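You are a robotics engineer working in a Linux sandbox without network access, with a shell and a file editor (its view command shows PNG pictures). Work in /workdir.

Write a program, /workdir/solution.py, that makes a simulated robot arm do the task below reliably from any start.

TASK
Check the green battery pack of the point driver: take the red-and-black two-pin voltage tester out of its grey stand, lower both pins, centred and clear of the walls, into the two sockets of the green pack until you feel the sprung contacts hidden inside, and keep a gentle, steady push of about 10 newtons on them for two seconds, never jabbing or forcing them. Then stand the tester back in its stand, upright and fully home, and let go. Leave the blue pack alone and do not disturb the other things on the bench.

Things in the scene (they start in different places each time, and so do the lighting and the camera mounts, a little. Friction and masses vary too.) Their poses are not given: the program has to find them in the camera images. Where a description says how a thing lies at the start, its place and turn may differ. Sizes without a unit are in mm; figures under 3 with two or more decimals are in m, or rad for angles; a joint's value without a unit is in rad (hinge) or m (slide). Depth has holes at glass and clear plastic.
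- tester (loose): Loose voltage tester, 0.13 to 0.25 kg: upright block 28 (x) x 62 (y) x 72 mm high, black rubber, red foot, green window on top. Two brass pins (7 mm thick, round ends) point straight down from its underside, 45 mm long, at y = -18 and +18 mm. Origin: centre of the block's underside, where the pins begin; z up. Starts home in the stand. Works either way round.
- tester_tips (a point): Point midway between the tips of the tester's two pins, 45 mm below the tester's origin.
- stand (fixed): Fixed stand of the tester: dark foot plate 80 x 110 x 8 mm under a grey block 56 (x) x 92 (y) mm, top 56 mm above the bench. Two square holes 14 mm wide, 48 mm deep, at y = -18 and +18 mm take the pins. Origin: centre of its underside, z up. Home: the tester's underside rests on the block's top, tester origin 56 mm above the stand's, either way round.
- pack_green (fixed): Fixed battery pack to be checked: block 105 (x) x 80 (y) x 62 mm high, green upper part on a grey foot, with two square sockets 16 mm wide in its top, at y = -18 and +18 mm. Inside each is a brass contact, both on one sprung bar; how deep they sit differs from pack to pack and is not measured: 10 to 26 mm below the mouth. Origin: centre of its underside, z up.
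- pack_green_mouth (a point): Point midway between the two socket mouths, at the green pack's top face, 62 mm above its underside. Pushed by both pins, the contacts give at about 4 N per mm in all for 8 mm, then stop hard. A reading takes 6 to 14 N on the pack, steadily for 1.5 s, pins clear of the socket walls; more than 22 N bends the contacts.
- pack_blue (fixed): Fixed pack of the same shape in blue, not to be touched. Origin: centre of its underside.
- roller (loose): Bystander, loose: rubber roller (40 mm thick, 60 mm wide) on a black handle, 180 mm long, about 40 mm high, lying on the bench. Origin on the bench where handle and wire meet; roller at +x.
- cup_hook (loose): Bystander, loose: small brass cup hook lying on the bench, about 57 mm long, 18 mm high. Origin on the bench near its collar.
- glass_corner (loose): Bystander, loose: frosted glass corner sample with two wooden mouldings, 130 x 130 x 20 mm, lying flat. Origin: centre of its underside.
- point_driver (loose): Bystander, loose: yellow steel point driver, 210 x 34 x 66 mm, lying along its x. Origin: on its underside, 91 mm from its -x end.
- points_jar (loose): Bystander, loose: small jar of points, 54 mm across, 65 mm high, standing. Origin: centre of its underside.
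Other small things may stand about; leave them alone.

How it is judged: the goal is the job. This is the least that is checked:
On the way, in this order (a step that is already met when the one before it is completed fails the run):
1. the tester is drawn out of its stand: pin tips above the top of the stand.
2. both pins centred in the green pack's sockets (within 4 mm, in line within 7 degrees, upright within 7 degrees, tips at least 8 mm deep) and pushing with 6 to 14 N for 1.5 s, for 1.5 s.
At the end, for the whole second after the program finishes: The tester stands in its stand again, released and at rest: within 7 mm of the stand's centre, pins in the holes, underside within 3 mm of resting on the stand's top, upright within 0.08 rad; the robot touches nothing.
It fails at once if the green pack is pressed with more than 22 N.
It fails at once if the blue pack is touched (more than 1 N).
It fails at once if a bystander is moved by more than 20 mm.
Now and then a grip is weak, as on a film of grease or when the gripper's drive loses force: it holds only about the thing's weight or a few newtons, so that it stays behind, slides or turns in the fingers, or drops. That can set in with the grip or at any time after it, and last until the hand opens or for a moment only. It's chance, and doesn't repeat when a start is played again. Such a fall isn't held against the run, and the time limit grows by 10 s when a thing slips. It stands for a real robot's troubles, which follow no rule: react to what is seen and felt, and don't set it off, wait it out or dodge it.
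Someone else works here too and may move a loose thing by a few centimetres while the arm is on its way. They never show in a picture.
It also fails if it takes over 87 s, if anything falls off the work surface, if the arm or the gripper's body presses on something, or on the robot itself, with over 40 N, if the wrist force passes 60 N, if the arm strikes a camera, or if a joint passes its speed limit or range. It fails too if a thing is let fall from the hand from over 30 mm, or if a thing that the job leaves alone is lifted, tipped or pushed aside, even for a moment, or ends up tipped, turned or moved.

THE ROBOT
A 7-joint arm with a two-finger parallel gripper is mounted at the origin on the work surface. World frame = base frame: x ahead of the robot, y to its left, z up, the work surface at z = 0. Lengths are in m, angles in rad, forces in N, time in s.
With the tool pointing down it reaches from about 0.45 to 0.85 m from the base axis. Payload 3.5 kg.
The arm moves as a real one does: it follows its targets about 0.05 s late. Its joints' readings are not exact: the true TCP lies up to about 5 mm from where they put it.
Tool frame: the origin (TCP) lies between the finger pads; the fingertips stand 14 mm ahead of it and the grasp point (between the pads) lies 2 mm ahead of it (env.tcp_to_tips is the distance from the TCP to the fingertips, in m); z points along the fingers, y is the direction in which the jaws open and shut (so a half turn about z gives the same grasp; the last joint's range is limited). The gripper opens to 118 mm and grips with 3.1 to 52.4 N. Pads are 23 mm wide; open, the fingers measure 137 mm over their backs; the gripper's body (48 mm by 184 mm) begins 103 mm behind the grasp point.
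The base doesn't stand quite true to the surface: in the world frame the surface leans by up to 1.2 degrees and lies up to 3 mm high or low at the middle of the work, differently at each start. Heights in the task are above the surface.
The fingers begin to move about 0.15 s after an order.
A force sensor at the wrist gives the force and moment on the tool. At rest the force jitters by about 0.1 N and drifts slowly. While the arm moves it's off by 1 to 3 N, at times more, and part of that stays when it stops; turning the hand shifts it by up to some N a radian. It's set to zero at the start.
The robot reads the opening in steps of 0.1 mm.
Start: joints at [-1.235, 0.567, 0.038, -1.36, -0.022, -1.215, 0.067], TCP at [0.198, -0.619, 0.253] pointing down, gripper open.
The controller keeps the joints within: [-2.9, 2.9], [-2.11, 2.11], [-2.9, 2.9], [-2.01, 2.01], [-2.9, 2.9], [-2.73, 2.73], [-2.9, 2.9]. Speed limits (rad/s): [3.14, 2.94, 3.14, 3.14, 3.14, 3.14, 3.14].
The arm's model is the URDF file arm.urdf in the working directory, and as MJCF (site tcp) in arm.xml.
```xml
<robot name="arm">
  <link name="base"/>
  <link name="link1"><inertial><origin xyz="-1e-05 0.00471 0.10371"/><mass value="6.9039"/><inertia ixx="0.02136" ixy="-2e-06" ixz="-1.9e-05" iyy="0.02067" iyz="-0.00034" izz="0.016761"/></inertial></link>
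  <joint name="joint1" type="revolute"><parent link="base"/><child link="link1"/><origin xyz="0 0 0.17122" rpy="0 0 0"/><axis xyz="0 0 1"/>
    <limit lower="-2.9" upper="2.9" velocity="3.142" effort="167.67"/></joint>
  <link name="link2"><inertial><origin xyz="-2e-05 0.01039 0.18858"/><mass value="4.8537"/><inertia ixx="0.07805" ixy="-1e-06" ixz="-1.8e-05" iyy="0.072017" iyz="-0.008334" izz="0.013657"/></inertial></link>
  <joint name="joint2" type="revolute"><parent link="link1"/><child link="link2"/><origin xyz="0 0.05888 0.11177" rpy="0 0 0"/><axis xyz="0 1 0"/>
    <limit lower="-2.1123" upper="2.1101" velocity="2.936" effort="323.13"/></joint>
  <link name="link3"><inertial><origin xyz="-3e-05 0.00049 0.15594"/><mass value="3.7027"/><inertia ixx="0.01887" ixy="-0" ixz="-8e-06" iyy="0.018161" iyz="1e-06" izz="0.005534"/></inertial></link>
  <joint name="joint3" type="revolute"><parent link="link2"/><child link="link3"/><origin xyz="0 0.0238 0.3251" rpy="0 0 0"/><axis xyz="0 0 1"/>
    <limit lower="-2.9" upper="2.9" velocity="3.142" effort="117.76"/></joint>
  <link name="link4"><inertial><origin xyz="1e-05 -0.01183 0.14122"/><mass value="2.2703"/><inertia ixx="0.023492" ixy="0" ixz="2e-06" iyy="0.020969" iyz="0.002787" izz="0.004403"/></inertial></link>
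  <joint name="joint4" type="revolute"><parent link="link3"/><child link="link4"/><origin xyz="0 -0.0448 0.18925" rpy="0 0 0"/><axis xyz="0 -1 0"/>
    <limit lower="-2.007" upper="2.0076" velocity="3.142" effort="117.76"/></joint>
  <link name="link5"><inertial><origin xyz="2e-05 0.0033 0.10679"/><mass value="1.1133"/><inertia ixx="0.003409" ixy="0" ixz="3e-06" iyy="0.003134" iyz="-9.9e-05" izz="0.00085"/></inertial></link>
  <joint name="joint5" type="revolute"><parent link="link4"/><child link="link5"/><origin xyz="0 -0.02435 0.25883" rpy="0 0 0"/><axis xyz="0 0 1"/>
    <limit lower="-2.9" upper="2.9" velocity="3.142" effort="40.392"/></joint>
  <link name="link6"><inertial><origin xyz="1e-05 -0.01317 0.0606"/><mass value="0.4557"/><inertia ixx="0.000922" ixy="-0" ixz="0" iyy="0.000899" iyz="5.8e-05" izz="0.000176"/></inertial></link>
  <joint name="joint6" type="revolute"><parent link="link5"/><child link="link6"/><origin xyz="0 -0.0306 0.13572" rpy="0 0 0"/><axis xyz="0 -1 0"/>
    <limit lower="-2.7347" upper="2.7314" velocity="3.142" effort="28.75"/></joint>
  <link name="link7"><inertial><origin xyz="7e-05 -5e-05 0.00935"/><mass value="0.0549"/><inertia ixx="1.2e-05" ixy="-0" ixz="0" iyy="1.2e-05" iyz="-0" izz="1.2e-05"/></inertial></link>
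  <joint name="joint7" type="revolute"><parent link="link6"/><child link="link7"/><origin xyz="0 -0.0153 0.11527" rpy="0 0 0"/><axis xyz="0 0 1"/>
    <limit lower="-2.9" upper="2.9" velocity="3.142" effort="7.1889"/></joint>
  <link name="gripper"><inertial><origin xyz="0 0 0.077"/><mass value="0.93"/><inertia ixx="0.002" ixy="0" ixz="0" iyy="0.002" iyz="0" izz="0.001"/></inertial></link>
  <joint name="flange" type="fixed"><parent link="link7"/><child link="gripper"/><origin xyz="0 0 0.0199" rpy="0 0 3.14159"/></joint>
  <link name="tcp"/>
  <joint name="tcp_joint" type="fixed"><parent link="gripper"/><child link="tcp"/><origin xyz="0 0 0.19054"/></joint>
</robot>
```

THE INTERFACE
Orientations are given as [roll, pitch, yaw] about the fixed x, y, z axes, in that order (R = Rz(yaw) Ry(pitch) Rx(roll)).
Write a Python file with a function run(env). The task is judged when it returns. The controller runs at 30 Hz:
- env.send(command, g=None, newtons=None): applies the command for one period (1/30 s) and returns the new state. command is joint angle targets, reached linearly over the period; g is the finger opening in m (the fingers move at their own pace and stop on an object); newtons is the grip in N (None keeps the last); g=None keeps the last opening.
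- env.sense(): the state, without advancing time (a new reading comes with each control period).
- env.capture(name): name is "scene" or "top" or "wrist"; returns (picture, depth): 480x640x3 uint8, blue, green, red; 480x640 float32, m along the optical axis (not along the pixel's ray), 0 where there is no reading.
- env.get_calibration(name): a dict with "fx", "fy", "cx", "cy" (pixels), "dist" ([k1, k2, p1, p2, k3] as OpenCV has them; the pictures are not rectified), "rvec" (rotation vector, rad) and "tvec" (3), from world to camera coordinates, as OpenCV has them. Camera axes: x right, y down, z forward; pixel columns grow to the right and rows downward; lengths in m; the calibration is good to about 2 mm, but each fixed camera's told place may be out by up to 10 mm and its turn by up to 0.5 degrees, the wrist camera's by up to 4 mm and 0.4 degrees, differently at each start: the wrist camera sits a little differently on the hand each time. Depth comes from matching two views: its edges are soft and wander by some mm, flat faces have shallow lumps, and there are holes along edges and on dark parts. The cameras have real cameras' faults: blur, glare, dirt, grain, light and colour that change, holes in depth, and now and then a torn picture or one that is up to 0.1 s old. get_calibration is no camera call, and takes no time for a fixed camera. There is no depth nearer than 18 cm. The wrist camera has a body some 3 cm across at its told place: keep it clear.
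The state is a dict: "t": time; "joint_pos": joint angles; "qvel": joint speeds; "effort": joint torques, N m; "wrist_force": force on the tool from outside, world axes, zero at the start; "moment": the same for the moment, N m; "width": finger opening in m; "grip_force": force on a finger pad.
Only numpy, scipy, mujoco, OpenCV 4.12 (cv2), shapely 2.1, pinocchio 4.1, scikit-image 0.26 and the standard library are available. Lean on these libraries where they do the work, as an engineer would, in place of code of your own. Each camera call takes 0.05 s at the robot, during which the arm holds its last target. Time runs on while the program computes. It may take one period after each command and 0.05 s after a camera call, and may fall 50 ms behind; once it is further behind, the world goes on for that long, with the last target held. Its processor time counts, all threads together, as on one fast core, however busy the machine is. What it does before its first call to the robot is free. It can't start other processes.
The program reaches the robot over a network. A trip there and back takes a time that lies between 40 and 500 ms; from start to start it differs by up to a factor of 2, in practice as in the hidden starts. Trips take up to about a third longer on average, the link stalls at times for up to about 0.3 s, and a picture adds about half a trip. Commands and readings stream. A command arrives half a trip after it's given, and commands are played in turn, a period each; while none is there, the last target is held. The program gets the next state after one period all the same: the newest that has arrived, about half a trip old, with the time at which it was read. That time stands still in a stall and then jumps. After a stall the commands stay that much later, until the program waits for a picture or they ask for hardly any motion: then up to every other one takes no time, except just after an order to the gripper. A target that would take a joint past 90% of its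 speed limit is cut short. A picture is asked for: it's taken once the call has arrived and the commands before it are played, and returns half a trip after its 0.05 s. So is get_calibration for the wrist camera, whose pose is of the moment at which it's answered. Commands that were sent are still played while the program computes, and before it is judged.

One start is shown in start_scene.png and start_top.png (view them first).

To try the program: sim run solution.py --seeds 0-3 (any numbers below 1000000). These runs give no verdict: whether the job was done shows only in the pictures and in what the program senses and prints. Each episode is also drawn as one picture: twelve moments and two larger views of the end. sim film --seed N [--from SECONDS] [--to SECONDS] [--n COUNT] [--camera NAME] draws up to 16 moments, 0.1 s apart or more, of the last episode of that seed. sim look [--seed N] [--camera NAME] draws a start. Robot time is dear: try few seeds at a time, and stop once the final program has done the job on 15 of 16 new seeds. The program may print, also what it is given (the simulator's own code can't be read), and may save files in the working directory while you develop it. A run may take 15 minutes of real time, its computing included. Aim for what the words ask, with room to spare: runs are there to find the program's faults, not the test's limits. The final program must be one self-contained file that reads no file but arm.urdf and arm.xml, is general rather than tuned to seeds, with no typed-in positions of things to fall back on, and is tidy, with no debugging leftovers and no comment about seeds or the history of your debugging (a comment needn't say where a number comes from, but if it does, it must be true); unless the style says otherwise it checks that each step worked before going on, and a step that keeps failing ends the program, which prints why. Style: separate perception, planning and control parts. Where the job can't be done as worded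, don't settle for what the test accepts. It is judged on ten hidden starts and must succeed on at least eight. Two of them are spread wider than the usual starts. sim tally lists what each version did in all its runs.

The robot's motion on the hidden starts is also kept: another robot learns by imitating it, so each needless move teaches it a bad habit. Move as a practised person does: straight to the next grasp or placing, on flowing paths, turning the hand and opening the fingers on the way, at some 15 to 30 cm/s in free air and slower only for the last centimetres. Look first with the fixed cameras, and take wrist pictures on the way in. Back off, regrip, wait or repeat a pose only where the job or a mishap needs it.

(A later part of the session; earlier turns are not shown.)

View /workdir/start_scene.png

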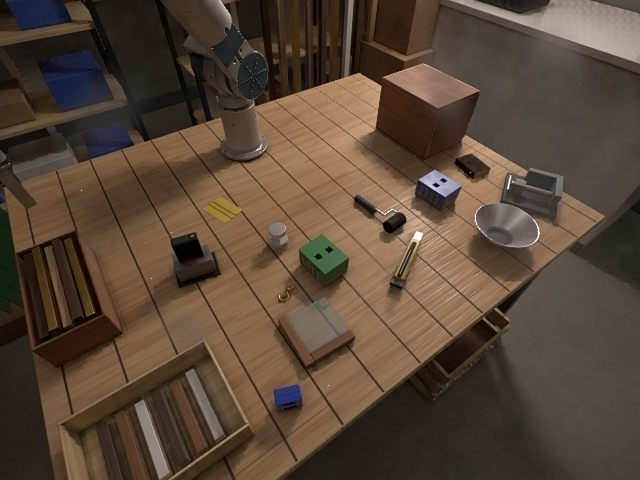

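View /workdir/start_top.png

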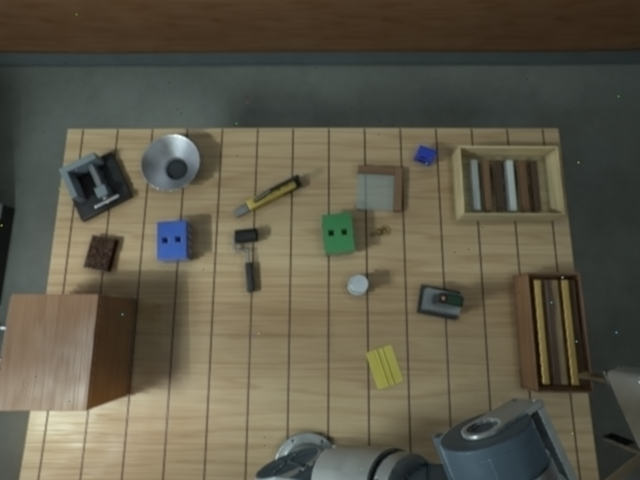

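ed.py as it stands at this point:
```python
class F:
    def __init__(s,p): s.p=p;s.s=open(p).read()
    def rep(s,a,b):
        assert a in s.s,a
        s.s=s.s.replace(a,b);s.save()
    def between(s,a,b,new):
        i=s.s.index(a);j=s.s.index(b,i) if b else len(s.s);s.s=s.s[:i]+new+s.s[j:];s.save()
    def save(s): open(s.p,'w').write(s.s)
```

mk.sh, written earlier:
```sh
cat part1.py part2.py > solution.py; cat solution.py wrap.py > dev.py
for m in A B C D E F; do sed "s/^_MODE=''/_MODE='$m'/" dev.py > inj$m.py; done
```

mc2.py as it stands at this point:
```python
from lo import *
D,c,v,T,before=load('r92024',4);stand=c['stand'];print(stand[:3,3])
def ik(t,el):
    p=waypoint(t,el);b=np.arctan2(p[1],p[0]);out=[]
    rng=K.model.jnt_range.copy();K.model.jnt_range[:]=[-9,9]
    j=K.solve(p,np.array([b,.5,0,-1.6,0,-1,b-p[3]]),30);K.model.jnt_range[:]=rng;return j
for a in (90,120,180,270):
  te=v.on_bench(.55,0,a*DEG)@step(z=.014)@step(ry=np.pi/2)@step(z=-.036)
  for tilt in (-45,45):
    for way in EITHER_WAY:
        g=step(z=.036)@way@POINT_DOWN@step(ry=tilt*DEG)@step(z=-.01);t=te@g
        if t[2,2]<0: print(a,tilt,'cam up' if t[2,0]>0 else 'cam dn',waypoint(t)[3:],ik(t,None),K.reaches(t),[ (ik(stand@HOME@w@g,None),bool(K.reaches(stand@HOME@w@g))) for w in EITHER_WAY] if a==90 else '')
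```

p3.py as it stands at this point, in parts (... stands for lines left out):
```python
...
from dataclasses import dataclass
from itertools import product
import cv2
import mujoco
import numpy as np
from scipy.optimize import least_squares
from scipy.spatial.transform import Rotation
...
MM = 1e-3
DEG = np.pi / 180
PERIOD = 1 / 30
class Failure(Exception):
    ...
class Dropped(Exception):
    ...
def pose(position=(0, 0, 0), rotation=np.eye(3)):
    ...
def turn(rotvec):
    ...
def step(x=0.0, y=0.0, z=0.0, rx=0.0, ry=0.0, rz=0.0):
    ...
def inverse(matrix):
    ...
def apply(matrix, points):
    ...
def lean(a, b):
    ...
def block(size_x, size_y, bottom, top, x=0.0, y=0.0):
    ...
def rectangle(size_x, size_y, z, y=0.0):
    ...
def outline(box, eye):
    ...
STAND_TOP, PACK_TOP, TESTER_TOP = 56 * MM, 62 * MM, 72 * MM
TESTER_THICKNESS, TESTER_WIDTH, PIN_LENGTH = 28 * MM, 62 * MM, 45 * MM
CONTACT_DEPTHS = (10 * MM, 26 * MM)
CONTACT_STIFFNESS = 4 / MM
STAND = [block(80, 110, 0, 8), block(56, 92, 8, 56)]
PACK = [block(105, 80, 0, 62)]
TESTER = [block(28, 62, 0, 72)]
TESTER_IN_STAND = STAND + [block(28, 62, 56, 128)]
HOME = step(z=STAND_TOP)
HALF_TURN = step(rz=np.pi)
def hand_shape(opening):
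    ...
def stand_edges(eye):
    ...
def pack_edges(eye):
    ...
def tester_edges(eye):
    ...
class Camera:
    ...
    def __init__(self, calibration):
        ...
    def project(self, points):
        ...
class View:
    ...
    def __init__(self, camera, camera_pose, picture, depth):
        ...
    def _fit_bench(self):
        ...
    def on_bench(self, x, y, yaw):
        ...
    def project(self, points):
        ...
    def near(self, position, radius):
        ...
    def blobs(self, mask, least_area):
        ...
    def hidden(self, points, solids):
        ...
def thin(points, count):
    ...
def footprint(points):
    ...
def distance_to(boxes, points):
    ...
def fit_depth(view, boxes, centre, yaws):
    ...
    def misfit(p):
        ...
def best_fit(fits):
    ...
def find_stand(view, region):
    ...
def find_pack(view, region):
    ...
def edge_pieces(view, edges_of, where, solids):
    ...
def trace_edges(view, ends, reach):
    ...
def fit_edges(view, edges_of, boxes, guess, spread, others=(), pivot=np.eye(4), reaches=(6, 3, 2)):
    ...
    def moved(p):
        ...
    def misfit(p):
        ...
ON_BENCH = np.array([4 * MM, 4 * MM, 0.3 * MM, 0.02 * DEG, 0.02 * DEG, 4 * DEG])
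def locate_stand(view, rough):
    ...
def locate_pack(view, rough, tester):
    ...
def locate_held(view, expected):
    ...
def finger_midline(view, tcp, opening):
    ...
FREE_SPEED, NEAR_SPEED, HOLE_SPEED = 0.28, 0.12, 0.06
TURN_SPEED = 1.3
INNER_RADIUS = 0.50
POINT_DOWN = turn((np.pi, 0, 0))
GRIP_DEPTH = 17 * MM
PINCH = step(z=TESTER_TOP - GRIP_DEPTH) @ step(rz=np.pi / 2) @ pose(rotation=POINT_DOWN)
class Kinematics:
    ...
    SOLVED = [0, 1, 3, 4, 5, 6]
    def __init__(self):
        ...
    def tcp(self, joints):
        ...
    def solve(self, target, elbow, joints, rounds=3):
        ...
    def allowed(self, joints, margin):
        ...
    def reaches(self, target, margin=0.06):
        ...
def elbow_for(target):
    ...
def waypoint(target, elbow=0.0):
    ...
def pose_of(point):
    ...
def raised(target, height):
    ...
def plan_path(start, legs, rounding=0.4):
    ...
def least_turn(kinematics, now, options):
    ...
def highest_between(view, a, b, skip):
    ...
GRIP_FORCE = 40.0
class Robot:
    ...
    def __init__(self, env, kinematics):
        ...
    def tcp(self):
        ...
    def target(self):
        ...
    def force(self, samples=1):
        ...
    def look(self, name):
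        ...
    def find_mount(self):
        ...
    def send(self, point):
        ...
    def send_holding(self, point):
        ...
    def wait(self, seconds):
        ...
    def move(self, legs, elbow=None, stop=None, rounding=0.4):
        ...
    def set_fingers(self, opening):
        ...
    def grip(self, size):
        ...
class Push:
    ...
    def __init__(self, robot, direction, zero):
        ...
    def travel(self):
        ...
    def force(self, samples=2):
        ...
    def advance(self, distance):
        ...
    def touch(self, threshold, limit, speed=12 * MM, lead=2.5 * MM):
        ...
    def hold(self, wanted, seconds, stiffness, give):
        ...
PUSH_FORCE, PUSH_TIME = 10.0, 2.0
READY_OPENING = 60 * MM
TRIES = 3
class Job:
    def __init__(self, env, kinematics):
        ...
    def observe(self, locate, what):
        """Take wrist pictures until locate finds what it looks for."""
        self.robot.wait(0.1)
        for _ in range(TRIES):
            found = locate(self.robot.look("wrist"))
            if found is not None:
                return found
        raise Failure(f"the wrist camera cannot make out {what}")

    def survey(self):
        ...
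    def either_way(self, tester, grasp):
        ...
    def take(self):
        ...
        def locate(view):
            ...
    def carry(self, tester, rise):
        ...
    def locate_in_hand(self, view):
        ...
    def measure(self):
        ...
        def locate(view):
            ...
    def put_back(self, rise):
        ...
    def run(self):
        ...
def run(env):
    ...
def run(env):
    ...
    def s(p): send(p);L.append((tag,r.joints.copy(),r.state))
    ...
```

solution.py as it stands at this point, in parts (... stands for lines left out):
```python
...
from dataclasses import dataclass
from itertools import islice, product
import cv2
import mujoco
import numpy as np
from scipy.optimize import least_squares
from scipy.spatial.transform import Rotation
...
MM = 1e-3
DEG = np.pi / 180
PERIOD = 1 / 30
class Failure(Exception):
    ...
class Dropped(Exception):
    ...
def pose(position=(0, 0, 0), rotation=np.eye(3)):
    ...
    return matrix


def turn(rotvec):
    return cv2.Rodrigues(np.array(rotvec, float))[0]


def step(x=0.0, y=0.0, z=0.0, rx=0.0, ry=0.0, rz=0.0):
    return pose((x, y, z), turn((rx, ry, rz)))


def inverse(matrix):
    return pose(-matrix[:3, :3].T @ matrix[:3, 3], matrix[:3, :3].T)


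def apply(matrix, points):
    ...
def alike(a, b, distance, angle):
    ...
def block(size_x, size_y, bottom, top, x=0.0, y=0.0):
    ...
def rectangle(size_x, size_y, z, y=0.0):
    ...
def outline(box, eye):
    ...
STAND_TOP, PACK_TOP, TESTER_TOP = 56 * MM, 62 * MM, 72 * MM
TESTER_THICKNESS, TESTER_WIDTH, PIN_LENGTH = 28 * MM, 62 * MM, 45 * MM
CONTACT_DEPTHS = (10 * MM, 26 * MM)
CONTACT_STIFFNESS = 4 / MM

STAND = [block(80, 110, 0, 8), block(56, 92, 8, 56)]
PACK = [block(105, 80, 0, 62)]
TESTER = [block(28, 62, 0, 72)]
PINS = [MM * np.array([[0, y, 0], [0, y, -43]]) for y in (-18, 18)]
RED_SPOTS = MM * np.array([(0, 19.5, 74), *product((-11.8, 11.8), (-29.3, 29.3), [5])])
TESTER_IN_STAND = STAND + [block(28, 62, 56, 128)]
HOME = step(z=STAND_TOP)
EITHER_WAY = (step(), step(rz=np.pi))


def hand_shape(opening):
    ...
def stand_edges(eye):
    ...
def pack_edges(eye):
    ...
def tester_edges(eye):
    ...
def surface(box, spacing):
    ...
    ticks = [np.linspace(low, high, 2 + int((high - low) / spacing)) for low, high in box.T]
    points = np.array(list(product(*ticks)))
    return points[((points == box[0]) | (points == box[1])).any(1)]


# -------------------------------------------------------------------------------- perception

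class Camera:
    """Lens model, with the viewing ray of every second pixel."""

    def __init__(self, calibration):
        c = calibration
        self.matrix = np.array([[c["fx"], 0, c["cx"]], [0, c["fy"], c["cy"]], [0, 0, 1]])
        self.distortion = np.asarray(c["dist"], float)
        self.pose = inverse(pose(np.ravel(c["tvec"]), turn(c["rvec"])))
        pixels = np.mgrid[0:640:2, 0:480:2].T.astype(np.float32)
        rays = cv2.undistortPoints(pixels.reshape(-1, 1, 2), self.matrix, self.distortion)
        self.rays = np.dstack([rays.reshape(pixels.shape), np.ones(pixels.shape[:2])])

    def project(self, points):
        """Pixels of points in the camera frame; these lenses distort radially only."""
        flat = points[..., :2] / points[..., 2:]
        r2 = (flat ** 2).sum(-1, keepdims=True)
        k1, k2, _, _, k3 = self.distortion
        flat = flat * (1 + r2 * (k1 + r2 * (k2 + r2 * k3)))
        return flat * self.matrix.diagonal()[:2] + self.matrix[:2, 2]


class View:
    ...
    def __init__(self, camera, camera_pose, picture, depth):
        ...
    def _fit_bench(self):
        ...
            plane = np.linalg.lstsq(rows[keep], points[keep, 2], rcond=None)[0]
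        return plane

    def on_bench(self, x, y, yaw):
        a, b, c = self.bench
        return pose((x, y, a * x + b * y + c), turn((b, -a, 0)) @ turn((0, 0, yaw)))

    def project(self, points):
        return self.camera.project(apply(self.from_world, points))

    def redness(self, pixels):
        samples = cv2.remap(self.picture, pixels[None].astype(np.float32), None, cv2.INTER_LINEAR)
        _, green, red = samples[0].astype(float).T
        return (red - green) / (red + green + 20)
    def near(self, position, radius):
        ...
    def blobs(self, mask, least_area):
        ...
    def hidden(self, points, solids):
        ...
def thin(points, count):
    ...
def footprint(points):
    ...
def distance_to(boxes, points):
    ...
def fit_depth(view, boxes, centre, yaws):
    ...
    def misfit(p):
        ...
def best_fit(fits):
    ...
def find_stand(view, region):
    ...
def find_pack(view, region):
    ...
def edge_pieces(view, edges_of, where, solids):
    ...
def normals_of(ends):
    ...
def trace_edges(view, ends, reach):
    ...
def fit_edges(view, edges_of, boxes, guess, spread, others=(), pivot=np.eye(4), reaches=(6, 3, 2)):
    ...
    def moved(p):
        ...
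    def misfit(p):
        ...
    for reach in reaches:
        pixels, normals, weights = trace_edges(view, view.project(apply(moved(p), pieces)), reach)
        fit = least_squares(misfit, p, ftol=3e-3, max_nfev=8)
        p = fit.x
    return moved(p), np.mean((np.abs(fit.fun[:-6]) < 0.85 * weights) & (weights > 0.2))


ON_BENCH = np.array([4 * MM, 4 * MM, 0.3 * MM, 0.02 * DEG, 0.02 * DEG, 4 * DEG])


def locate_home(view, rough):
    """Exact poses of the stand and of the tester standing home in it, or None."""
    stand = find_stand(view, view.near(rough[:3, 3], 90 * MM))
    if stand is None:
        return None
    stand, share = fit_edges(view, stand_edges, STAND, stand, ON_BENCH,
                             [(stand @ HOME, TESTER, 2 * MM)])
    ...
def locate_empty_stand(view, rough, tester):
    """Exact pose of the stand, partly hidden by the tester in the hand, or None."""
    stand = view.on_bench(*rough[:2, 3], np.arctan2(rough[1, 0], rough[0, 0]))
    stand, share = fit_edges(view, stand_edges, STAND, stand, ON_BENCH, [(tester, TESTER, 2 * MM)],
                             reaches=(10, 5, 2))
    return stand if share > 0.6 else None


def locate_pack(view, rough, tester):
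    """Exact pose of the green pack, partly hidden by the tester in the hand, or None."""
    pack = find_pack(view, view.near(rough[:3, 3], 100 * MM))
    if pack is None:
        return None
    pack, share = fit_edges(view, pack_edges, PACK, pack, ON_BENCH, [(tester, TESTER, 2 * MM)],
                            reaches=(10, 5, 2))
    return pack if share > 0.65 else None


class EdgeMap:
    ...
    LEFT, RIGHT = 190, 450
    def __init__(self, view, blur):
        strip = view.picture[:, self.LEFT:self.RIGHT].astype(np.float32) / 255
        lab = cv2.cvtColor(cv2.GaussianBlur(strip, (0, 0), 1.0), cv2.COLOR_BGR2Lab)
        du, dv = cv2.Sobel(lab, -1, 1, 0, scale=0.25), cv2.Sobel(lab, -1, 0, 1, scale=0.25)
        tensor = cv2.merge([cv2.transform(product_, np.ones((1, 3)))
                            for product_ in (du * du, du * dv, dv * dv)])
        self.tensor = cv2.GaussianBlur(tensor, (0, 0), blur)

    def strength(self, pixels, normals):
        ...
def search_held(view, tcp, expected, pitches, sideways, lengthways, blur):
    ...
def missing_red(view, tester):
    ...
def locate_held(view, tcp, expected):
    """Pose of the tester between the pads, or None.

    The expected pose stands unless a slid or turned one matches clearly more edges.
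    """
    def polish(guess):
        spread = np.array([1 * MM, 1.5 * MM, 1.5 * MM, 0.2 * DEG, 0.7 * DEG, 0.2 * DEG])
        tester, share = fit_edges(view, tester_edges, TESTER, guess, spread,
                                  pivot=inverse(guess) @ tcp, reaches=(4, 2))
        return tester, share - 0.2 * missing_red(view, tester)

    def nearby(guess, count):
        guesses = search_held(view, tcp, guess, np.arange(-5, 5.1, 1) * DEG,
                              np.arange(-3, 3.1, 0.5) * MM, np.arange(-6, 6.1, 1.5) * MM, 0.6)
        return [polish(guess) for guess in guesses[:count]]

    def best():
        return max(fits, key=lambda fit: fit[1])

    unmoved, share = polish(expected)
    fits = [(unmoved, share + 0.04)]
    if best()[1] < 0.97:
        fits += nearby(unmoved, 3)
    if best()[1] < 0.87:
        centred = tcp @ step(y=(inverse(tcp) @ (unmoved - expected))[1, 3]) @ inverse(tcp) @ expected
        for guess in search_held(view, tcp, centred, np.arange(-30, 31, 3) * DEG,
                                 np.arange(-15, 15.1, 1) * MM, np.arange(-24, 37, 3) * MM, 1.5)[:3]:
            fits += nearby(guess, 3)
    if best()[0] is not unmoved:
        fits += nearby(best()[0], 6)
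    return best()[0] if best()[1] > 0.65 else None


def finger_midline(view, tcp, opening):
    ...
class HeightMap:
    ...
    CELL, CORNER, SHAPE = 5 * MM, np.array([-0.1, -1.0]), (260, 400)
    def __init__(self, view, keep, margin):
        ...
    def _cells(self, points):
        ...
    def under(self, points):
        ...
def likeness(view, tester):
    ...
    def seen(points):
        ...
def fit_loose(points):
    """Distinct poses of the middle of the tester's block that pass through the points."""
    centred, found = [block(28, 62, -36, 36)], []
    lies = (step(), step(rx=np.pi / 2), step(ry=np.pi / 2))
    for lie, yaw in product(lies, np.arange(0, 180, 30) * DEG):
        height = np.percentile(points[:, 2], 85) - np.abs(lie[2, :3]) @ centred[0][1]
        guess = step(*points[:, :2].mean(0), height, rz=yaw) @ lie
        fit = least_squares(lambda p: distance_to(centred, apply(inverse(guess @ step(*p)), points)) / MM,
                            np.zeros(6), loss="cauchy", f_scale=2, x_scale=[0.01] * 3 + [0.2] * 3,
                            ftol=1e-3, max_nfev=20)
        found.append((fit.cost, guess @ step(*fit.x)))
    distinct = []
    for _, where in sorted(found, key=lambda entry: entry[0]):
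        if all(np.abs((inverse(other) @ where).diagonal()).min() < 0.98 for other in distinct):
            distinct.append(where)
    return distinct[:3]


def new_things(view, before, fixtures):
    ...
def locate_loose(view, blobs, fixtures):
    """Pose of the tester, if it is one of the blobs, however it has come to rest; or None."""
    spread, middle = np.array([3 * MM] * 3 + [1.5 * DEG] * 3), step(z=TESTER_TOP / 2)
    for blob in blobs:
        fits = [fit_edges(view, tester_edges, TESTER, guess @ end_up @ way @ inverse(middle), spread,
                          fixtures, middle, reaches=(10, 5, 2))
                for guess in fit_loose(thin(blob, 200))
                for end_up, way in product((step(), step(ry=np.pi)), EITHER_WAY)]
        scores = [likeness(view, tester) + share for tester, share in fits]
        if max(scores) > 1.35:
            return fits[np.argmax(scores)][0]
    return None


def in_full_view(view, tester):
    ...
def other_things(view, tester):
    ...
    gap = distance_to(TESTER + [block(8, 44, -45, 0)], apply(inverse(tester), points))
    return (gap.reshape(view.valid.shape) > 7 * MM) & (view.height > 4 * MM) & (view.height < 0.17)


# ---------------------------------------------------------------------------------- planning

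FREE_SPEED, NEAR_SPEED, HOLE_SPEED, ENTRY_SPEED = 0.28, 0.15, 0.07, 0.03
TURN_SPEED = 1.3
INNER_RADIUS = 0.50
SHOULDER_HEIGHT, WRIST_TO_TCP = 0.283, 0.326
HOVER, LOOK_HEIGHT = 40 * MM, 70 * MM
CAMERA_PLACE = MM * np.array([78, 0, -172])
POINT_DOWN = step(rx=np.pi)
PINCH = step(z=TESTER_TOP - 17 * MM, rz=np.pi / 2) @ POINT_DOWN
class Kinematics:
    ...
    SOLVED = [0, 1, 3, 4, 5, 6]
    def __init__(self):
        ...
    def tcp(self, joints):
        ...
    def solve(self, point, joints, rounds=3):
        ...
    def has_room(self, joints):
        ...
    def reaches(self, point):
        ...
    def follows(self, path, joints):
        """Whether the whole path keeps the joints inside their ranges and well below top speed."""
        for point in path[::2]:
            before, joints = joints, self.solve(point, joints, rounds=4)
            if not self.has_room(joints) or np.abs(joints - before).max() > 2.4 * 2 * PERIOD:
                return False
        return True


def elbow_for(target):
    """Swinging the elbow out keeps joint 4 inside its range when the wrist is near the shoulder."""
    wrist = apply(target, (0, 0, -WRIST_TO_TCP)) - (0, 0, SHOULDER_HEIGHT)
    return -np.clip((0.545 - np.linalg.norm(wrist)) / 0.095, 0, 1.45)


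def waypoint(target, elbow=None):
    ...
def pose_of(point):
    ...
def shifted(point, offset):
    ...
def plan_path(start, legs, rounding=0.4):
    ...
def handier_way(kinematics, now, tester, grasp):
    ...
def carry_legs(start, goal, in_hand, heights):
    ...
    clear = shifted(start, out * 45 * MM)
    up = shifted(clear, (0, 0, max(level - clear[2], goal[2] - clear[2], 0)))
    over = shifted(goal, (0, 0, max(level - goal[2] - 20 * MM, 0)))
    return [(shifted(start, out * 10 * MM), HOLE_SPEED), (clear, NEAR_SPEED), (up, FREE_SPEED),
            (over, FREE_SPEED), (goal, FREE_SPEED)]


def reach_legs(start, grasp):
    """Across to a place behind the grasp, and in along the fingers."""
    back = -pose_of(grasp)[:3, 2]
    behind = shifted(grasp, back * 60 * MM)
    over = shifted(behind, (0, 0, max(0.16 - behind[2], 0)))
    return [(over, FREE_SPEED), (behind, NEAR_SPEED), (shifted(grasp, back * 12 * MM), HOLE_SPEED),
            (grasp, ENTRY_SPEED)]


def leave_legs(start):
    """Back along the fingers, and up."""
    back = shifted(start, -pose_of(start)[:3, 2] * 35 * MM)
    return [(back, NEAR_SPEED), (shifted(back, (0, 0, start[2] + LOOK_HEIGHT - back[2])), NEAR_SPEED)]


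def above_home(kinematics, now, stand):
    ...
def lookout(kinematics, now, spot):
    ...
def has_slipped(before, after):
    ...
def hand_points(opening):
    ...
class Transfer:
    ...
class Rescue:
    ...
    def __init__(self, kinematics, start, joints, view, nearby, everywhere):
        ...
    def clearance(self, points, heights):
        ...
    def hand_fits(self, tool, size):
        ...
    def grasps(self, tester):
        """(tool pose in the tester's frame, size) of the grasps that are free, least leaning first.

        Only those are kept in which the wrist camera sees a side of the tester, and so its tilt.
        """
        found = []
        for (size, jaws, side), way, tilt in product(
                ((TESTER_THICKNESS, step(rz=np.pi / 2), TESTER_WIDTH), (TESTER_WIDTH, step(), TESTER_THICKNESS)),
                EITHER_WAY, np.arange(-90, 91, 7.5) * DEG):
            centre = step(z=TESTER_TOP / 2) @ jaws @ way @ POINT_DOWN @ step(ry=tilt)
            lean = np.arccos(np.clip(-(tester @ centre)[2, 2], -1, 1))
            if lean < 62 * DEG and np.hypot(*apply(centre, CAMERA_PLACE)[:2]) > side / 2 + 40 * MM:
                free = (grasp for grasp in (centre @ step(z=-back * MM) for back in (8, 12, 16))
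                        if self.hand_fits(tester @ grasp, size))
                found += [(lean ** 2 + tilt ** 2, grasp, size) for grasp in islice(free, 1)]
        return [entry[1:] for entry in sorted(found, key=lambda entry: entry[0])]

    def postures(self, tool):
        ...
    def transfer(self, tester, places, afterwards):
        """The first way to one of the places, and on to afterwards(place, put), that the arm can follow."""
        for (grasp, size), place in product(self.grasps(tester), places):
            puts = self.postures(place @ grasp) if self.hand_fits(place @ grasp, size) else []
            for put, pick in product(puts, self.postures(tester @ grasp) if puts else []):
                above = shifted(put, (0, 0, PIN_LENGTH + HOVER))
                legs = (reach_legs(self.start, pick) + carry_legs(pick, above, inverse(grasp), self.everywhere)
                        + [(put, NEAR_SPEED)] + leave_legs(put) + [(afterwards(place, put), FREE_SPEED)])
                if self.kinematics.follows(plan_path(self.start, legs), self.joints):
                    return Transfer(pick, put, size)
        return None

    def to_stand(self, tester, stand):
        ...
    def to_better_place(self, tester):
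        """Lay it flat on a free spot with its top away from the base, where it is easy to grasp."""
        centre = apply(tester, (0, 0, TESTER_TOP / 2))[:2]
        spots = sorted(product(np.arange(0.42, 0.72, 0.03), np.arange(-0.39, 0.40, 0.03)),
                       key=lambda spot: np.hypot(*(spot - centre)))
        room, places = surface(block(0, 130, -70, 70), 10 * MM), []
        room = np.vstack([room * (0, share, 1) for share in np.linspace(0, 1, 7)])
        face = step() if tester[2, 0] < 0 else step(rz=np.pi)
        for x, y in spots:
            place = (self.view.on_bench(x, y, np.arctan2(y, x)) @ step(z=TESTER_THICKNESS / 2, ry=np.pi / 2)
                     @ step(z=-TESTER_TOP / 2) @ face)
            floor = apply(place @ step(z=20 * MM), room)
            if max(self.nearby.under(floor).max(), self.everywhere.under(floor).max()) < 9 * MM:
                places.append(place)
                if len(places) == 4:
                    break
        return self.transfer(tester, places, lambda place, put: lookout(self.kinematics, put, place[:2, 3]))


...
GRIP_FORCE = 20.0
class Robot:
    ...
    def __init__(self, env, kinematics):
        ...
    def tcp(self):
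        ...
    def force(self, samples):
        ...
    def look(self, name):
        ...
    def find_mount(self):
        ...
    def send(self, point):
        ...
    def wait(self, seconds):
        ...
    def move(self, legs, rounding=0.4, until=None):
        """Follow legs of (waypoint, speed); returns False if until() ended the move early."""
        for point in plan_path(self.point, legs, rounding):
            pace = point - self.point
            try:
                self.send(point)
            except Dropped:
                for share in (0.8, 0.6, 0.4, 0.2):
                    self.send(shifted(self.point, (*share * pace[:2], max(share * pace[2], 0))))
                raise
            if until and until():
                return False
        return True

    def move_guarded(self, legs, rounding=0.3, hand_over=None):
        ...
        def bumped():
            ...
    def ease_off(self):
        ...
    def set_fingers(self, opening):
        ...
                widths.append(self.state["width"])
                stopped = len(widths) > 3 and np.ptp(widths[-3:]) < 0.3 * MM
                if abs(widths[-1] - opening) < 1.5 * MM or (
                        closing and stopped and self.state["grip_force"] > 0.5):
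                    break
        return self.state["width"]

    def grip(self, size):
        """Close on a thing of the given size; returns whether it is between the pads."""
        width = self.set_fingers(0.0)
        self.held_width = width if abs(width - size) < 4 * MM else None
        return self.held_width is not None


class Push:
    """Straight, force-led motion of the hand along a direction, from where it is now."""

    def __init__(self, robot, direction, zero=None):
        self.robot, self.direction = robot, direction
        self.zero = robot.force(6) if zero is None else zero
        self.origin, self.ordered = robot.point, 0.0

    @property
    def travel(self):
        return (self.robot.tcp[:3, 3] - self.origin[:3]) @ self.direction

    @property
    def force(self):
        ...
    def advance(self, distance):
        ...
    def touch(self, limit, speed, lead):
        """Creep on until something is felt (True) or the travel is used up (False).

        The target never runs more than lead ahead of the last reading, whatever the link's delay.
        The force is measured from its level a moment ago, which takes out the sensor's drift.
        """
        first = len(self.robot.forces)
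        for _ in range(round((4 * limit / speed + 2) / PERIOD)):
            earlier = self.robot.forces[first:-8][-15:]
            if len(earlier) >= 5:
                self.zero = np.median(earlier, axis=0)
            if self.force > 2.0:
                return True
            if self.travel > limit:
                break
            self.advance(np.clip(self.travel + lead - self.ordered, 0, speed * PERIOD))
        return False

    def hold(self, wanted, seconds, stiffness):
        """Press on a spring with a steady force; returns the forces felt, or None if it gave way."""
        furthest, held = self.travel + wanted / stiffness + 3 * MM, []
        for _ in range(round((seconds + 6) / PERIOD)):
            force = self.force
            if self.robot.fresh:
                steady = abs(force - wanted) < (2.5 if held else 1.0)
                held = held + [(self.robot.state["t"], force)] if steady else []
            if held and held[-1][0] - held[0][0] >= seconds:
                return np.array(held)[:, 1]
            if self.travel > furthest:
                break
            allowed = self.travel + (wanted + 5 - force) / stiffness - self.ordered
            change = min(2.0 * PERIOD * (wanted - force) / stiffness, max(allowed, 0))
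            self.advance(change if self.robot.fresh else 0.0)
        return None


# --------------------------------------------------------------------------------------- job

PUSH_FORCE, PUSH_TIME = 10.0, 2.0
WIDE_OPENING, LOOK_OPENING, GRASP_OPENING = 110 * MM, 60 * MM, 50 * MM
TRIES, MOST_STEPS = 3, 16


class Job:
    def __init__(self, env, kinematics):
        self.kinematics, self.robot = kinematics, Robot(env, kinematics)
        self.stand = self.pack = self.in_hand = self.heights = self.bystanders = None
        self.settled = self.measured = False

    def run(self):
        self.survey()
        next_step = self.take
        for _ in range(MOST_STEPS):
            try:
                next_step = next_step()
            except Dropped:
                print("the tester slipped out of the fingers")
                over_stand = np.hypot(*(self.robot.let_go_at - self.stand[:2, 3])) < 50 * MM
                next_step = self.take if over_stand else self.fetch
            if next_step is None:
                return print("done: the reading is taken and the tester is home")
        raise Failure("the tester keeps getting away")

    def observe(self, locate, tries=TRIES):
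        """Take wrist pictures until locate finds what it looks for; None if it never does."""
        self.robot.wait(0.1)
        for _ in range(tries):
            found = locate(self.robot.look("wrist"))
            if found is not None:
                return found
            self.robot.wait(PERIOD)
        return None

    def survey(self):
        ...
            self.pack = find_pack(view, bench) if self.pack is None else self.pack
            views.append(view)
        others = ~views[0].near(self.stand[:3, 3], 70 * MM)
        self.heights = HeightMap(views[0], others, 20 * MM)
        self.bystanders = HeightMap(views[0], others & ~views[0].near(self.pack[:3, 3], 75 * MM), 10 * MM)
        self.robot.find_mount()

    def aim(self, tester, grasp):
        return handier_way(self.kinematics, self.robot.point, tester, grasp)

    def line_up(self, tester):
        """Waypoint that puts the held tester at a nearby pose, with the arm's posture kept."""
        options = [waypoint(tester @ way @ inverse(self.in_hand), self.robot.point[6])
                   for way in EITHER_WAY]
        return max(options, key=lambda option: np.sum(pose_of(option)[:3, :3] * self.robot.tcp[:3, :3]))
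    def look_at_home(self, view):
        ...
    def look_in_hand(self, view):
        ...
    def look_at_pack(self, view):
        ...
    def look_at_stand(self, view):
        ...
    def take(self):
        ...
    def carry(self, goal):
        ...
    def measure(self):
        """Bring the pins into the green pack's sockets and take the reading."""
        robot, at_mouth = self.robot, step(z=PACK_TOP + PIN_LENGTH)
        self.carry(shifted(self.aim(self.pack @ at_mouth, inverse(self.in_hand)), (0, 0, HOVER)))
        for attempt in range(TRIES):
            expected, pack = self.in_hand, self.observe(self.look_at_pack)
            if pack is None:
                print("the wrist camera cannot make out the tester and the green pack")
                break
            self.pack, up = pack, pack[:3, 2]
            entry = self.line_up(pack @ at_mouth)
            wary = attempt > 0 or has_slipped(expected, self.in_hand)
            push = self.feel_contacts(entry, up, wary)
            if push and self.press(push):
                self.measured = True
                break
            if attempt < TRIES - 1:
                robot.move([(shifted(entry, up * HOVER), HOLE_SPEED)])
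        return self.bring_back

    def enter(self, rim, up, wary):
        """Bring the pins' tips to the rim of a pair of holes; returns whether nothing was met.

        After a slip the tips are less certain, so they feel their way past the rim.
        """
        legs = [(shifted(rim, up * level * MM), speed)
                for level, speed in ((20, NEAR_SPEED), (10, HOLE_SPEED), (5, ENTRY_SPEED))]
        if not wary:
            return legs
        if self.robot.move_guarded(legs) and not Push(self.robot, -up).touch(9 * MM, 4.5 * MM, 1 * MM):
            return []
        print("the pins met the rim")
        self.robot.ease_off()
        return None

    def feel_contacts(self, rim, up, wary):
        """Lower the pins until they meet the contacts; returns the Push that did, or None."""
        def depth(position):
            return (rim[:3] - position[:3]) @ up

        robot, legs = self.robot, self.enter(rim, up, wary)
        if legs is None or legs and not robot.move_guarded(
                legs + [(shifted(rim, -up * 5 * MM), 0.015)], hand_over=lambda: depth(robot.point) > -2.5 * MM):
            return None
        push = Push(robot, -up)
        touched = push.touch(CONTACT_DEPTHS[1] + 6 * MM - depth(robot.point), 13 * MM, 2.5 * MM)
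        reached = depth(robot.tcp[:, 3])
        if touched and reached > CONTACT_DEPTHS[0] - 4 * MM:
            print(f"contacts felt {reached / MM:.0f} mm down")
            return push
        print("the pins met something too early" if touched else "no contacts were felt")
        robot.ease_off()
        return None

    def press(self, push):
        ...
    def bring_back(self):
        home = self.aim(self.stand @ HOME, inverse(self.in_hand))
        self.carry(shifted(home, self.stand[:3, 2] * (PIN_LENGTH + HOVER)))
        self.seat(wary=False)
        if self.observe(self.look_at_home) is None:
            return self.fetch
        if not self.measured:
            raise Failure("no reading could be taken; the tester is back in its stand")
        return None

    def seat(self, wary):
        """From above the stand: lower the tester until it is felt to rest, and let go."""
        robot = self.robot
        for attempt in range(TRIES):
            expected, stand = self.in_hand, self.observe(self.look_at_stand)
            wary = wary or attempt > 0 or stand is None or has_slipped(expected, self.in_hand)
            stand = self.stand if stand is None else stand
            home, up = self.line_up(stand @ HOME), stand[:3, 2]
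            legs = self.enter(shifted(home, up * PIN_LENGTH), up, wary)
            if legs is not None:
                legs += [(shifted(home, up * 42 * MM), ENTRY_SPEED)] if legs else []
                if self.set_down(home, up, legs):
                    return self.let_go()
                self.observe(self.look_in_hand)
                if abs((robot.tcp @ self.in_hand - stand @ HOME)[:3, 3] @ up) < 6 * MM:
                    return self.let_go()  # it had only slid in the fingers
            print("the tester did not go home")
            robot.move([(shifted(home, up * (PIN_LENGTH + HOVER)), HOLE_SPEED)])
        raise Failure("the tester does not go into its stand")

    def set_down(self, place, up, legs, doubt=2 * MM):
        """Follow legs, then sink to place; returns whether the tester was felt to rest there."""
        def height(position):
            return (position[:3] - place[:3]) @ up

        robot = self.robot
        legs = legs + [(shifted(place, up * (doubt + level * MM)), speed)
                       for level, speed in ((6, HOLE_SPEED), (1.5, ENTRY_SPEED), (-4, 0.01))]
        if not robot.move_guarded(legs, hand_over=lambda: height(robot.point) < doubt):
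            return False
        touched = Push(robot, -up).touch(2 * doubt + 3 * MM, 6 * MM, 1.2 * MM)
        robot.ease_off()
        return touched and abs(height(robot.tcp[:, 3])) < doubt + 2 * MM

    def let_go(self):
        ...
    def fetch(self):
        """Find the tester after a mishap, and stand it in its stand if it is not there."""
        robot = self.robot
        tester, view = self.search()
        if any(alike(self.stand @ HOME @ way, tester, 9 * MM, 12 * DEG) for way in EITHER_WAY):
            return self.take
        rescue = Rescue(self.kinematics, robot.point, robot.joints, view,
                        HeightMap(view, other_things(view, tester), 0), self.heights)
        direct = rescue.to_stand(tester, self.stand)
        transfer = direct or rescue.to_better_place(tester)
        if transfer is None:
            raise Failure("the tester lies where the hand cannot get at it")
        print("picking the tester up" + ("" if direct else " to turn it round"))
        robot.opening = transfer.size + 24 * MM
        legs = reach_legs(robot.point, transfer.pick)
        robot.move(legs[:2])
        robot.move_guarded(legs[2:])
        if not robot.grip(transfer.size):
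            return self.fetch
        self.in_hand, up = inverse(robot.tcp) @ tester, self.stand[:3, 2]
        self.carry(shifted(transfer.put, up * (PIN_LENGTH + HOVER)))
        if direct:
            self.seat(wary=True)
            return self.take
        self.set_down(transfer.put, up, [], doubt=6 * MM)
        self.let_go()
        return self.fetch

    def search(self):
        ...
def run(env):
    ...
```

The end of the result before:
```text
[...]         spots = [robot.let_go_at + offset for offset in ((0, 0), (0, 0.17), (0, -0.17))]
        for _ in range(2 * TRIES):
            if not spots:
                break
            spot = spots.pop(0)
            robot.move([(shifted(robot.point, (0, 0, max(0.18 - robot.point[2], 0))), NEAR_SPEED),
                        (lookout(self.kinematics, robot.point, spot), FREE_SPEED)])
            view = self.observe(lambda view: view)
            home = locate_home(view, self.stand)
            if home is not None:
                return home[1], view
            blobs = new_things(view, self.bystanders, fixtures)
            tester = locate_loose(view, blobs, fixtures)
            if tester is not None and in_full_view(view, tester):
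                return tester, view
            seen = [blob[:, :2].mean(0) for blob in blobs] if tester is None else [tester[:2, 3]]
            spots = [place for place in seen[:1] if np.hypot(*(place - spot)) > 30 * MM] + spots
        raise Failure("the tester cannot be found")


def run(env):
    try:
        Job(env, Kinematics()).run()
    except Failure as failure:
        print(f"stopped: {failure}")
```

```bash
cd /workdir; python - <<'E'
from ed import F
f=F('part1.py')
f.between("        for guess in search_held(view, tcp, centred","    if best()[0] is not unmoved","""        for way in ways:
            guesses = search_held(view, tcp, centred @ way, np.arange(-30, 31, 3) * DEG,
                                  np.arange(-15, 15.1, 1) * MM, np.arange(-24, 37, 3) * MM, 1.5)
            for guess in guesses[:3]:
                fits += nearby(guess, 3)
""")
f.rep("        for way in ways:","        for way in EITHER_WAY:")
f.rep("max(scores) > 1.35","max(scores) > 1.2")
f.rep("""    pack = find_pack(view, view.near(rough[:3, 3], 100 * MM))
    if pack is None:
        return None
""","""    pack = find_pack(view, view.near(rough[:3, 3], 100 * MM))
    if pack is None:
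        pack = view.settle(rough)
""")
f.rep("""    stand = view.on_bench(*rough[:2, 3], np.arctan2(rough[1, 0], rough[0, 0]))
    stand, share = fit_edges(view, stand_edges, STAND, stand, ON_BENCH, [(tester, TESTER, 2 * MM)],
                             reaches=(10, 5, 2))
""","""    stand, share = fit_edges(view, stand_edges, STAND, view.settle(rough), ON_BENCH,
                             [(tester, TESTER, 2 * MM)], reaches=(10, 5, 2))
""")
f.rep("    def project(self, points):\n        return self.camera",'''    def settle(self, where):
        """The same place and heading, on the bench as this view sees it."""
        return self.on_bench(*where[:2, 3], np.arctan2(where[1, 0], where[0, 0]))

    def project(self, points):
        return self.camera''')
f.rep("""ON_BENCH = np.array([4 * MM, 4 * MM, 0.3 * MM, 0.02 * DEG, 0.02 * DEG, 4 * DEG])


""","")
f.rep("class Camera:","""# Doubt in a pose along and about x, y, z: of a thing on the bench, and in the tool frame of one held.
ON_BENCH = np.array([4 * MM, 4 * MM, 0.3 * MM, 0.02 * DEG, 0.02 * DEG, 4 * DEG])
IN_HAND = np.array([1 * MM, 1.5 * MM, 1.5 * MM, 0.2 * DEG, 0.7 * DEG, 0.2 * DEG])


class Camera:""")
f.rep("""        spread = np.array([1 * MM, 1.5 * MM, 1.5 * MM, 0.2 * DEG, 0.7 * DEG, 0.2 * DEG])
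        tester, share = fit_edges(view, tester_edges, TESTER, guess, spread,
""","""        tester, share = fit_edges(view, tester_edges, TESTER, guess, IN_HAND,
""")
f.rep("""def step(x=0.0, y=0.0, z=0.0, rx=0.0, ry=0.0, rz=0.0):
""",'''def step(x=0.0, y=0.0, z=0.0, rx=0.0, ry=0.0, rz=0.0):
    """Pose from a position and a rotation vector."""
''')
f.rep("RED_SPOTS = MM * np.array([(0, 19.5, 74), *product((-11.8, 11.8), (-29.3, 29.3), [5])])","RED_SPOTS = MM * np.array([(0, 19.5, 74), *product((-11.8, 11.8), (-29.3, 29.3), [5])])  # lamp, foot")
f.rep("""        tensor = cv2.merge([cv2.transform(product_, np.ones((1, 3)))
                            for product_ in (du * du, du * dv, dv * dv)])""","""        tensor = cv2.merge([cv2.transform(term, np.ones((1, 3))) for term in (du * du, du * dv, dv * dv)])""")
f.rep("""        fit = least_squares(lambda p: distance_to(centred, apply(inverse(guess @ step(*p)), points)) / MM,
                            np.zeros(6), loss="cauchy", f_scale=2, x_scale=[0.01] * 3 + [0.2] * 3,
                            ftol=1e-3, max_nfev=20)""","""        fit = least_squares(misfit, np.zeros(6), args=(guess,), loss="cauchy", f_scale=2,
                            x_scale=[0.01] * 3 + [0.2] * 3, ftol=1e-3, max_nfev=20)""")
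f.rep("    centred, found = [block","""    def misfit(p, guess):
        return distance_to(centred, apply(inverse(guess @ step(*p)), points)) / MM

    centred, found = [block""")

f=F('part2.py')
f.rep("TURN_SPEED = 1.3","TURN_SPEED, JOINT_SPEED = 1.3, 1.9")
f.rep('''"""Whether the whole path keeps the joints inside their ranges and well below top speed."""''','''"""Whether the whole path keeps the joints inside their ranges, without jumps."""''')
f.rep("> 2.4 * 2 * PERIOD","> 0.3")
f.rep("def elbow_for(",'''    def paced(self, path, start, joints):
        """The path's waypoints, with more put in where a joint would otherwise turn too fast."""
        for goal in path:
            before, joints = joints, self.solve(goal, joints, rounds=4)
            if joints is None:
                raise Failure("the path leaves the arm's reach")
            parts = 1 + int(np.abs(joints - before).max() / (JOINT_SPEED * PERIOD))
            yield from np.linspace(start, goal, parts + 1)[1:]
            start = goal


def elbow_for(''')
f.rep("        return True\n\n\n    def paced","        return True\n\n    def paced")
f.rep("        for point in plan_path(self.point, legs, rounding):\n","        path = plan_path(self.point, legs, rounding)\n        for point in self.kinematics.paced(path, self.point, self.joints):\n")
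f.rep("            except Dropped:\n                for share","            except Dropped:  # brake gently\n                for share")
f.rep("def leave_legs(",'''def rim_legs(rim, up):
    """Down to just above the waypoint at which the pins' tips are level with a pair of holes."""
    return [(shifted(rim, up * level * MM), speed)
            for level, speed in ((20, NEAR_SPEED), (10, HOLE_SPEED), (5, ENTRY_SPEED))]


def leave_legs(''')
f.between("    def enter(self","        push = Push(robot, -up)\n        touched = push.touch(CONT",'''    def feel_past_rim(self, rim, up):
        """After a slip the tips' place is less sure, so they creep into the holes. True if they did."""
        robot = self.robot
        if robot.move_guarded(rim_legs(rim, up)) and not Push(robot, -up).touch(9 * MM, 5 * MM, 1.3 * MM):
            return True
        print("the pins met the rim")
        robot.ease_off()
        return False

    def feel_contacts(self, rim, up, wary):
        """Lower the pins until they meet the contacts; returns the Push that did, or None."""
        def depth(position):
            return (rim[:3] - position[:3]) @ up

        robot = self.robot
        if wary:
            clear = self.feel_past_rim(rim, up)
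        else:
            clear = robot.move_guarded(rim_legs(rim, up) + [(shifted(rim, -up * 5 * MM), 0.015)],
                                       hand_over=lambda: depth(robot.point) > -2.5 * MM)
        if not clear:
            return None
''')
f.rep("13 * MM, 2.5 * MM)","13 * MM, 3 * MM)")
f.rep("touch(2 * doubt + 3 * MM, 6 * MM, 1.2 * MM)","touch(2 * doubt + 3 * MM, 6 * MM, 1.5 * MM)")
f.rep("np.clip(self.travel + lead - self.ordered, 0,","np.clip((self.travel + lead - self.ordered) / 2, 0,")
f.rep("(wanted + 5 - force)","(wanted + 6 - force)")
f.between("            legs = self.enter(shifted(home","            print(\"the tester did not go home","""            rim = shifted(home, up * PIN_LENGTH)
            if wary:
                seated = self.feel_past_rim(rim, up) and self.set_down(home, up, [])
            else:
                seated = self.set_down(home, up, rim_legs(rim, up) + [(shifted(rim, -up * 3 * MM), ENTRY_SPEED)])
            if not seated and self.observe(self.look_in_hand) is not None:  # it may only have slid
                seated = abs((robot.tcp @ self.in_hand - stand @ HOME)[:3, 3] @ up) < 5 * MM
            if seated:
                return self.let_go()
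""")
f.rep("robot.move([(shifted(home, up * (PIN_LENGTH + HOVER)), HOLE_SPEED)])","robot.move([(shifted(rim, up * HOVER), HOLE_SPEED)])")
f.rep("entry = self.line_up(pack @ at_mouth)","rim = self.line_up(pack @ at_mouth)");f.rep("feel_contacts(entry,","feel_contacts(rim,");f.rep("shifted(entry, up * HOVER)","shifted(rim, up * HOVER)")
f.between("    def grip(self, size)","class Push",'''    def grip(self, size):
        """Close on a thing of the given size; returns whether it is between the pads.

        If the pads report a feeble squeeze, they let go and close once more.
        """
        width = self.set_fingers(0.0)
        if abs(width - size) < 4 * MM and self.state["grip_force"] < GRIP_FORCE / 3:
            print("the grip is feeble; gripping anew")
            self.set_fingers(size + 10 * MM)
            width = self.set_fingers(0.0)
        self.held_width = width if abs(width - size) < 4 * MM else None
        return self.held_width is not None


''')
f.rep("    def observe(self, locate, tries=TRIES):","    def observe(self, locate):");f.rep("for _ in range(tries):","for _ in range(TRIES):")
f.rep('''    def aim(self, tester, grasp):
        return handier_way(self.kinematics, self.robot.point, tester, grasp)
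''','''    def aim(self, tester):
        """Waypoint that puts the held tester at a distant pose, either way round."""
        return handier_way(self.kinematics, self.robot.point, tester, inverse(self.in_hand))
''')
f.rep("self.aim(self.pack @ at_mouth, inverse(self.in_hand))","self.aim(self.pack @ at_mouth)")
f.rep("""        home = self.aim(self.stand @ HOME, inverse(self.in_hand))
        self.carry(shifted(home, self.stand""",'''        """Stand the tester in its stand, and see that it is home."""
        self.carry(shifted(self.aim(self.stand @ HOME), self.stand''')
f.rep("class Job:\n",'''class Job:
    """The steps of the job. take, measure, bring_back and fetch each return the next, or None when done."""

''')
f.rep("""                return print("done: the reading is taken and the tester is home")""","""                print("done: the reading is taken and the tester is home")
                return""")
f.rep("""                seated = self.set_down(home, up, rim_legs(rim, up) + [(shifted(rim, -up * 3 * MM), ENTRY_SPEED)])""","""                legs = rim_legs(rim, up) + [(shifted(rim, -up * 3 * MM), ENTRY_SPEED)]
                seated = self.set_down(home, up, legs)""")
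f.rep("""        for (size, jaws, side), way, tilt in product(
                ((TESTER_THICKNESS, step(rz=np.pi / 2), TESTER_WIDTH), (TESTER_WIDTH, step(), TESTER_THICKNESS)),
                EITHER_WAY, np.arange(-90, 91, 7.5) * DEG):""","""        grips = ((TESTER_THICKNESS, step(rz=np.pi / 2), TESTER_WIDTH),
                 (TESTER_WIDTH, step(), TESTER_THICKNESS))
        for (size, jaws, side), way, tilt in product(grips, EITHER_WAY, np.arange(-90, 91, 7.5) * DEG):""")
f.rep('''"""The first way to one of the places, and on to afterwards(place, put), that the arm can follow."""''','''"""The first way that the arm can follow to one of the places and on to afterwards(...)."""''')
f.rep("""                legs = (reach_legs(self.start, pick) + carry_legs(pick, above, inverse(grasp), self.everywhere)
                        + [(put, NEAR_SPEED)] + leave_legs(put) + [(afterwards(place, put), FREE_SPEED)])""","""                legs = [*reach_legs(pick), *carry_legs(pick, above, inverse(grasp), self.everywhere),
                        (put, NEAR_SPEED), *leave_legs(put), (afterwards(place, put), FREE_SPEED)]""")
f.rep("def reach_legs(start, grasp)","def reach_legs(grasp)");f.rep("reach_legs(robot.point, transfer.pick)","reach_legs(transfer.pick)")
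f.rep("""        room, places = surface(block(0, 130, -70, 70), 10 * MM), []
        room = np.vstack([room * (0, share, 1) for share in np.linspace(0, 1, 7)])
        face =""","""        room, places = MM * np.array(list(product([0], range(-60, 61, 10), range(-50, 91, 10)))), []
        face =""")
f.rep("floor = apply(place @ step(z=20 * MM), room)","floor = apply(place, room)")
f.rep("""            place = (self.view.on_bench(x, y, np.arctan2(y, x)) @ step(z=TESTER_THICKNESS / 2, ry=np.pi / 2)
                     @ step(z=-TESTER_TOP / 2) @ face)""","""            place = self.view.on_bench(x, y, np.arctan2(y, x)) @ lying""")
f.rep("        face = step() if tester[2, 0] < 0 else step(rz=np.pi)\n","        face = EITHER_WAY[int(tester[2, 0] > 0)]\n        lying = step(x=-TESTER_TOP / 2, z=TESTER_THICKNESS / 2, ry=np.pi / 2) @ face\n")
E
sh mk.sh; awk 'length>110{print FILENAME": "FNR": "length}' solution.py; python -m pyflakes solution.py 2>&1 | head; sim run dev.py --seeds 20-27
```

```text
seed 20: ran (22.16 s, 0.23 s of it while the program computed)
  peaks (forces smoothed over 0.04 s; joint_speed as a share of its limit): {'wrist_N': 8.78, 'joint_speed': 0.21}
  printed:
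    contacts felt 27 mm down
    pushed for 2 s with 9.0 to 9.8 N
    done: the reading is taken and the tester is home
    log r82397
    in hand z [54.7, 54.1, 54.0] pictures 5
seed 21: ran (23.18 s, 0.29 s of it while the program computed)
  peaks (forces smoothed over 0.04 s; joint_speed as a share of its limit): {'wrist_N': 8.58, 'joint_speed': 0.24}
  printed:
    contacts felt 24 mm down
    pushed for 2 s with 9.1 to 9.9 N
    done: the reading is taken and the tester is home
    log r57604
    low grip (8.4917, 13.133272379636765, 'measure/carry/move') (8.525, 11.871847808361053, 'measure/carry/move') 11.871847808361053
    in hand z [54.7, 57.9, 58.3] pictures 5
seed 22: ran (24.4 s, 0.28 s of it while the program computed)
  peaks (forces smoothed over 0.04 s; joint_speed as a share of its limit): {'wrist_N': 12.57, 'joint_speed': 0.21}
  printed:
    contacts felt 26 mm down
    pushed for 2 s with 9.1 to 10.3 N
    done: the reading is taken and the tester is home
    log r17199
    in hand z [54.7, 55.2, 55.6] pictures 5
seed 23: ran (20.29 s, 0.23 s of it while the program computed)
  peaks (forces smoothed over 0.04 s; joint_speed as a share of its limit): {'wrist_N': 9.81, 'joint_speed': 0.42}
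  printed:
    contacts felt 17 mm down
    pushed for 2 s with 9.7 to 11.2 N
    done: the reading is taken and the tester is home
    log r56731
    in hand z [54.7, 54.8, 54.6] pictures 5
seed 24: ran (19.94 s, 0.3 s of it while the program computed)
  peaks (forces smoothed over 0.04 s; joint_speed as a share of its limit): {'wrist_N': 11.38, 'joint_speed': 0.25}
  printed:
    contacts felt 22 mm down
    pushed for 2 s with 9.1 to 10.1 N
    done: the reading is taken and the tester is home
    log r88747
    in hand z [54.8, 55.0, 55.4] pictures 5
seed 25: ran (21.62 s, 0.23 s of it while the program computed)
  peaks (forces smoothed over 0.04 s; joint_speed as a share of its limit): {'wrist_N': 14.57, 'joint_speed': 0.38}
  printed:
    contacts felt 13 mm down
    pushed for 2 s with 9.7 to 11.1 N
    done: the reading is taken and the tester is home
    log r25238
    in hand z [54.9, 54.7, 54.5] pictures 5
seed 26: ran (20.72 s, 0.17 s of it while the program computed)
  peaks (forces smoothed over 0.04 s; joint_speed as a share of its limit): {'wrist_N': 10.9, 'joint_speed': 0.3}
  printed:
    contacts felt 22 mm down
    pushed for 2 s with 9.1 to 10.0 N
    done: the reading is taken and the tester is home
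    log r01707
    in hand z [54.8, 55.1, 54.9] pictures 5
seed 27: ran (22.47 s, 0.23 s of it while the program computed)
  peaks (forces smoothed over 0.04 s; joint_speed as a share of its limit): {'wrist_N': 10.72, 'joint_speed': 0.25}
  printed:
    contacts felt 23 mm down
    pushed for 2 s with 9.0 to 11.0 N
    done: the reading is taken and the tester is home
    log r04670
    in hand z [54.7, 55.3, 55.5] pictures 5
seed 20 drawn, picture: /workdir/pics/film_43_20.png
seed 21 drawn, picture: /workdir/pics/film_43_21.png
seed 22 drawn, picture: /workdir/pics/film_43_22.png
seed 23 drawn, picture: /workdir/pics/film_43_23.png
seed 24 drawn, picture: /workdir/pics/film_43_24.png
seed 25 drawn, picture: /workdir/pics/film_43_25.png
seed 26 drawn, picture: /workdir/pics/film_43_26.png
seed 27 drawn, picture: /workdir/pics/film_43_27.png
8 run
```

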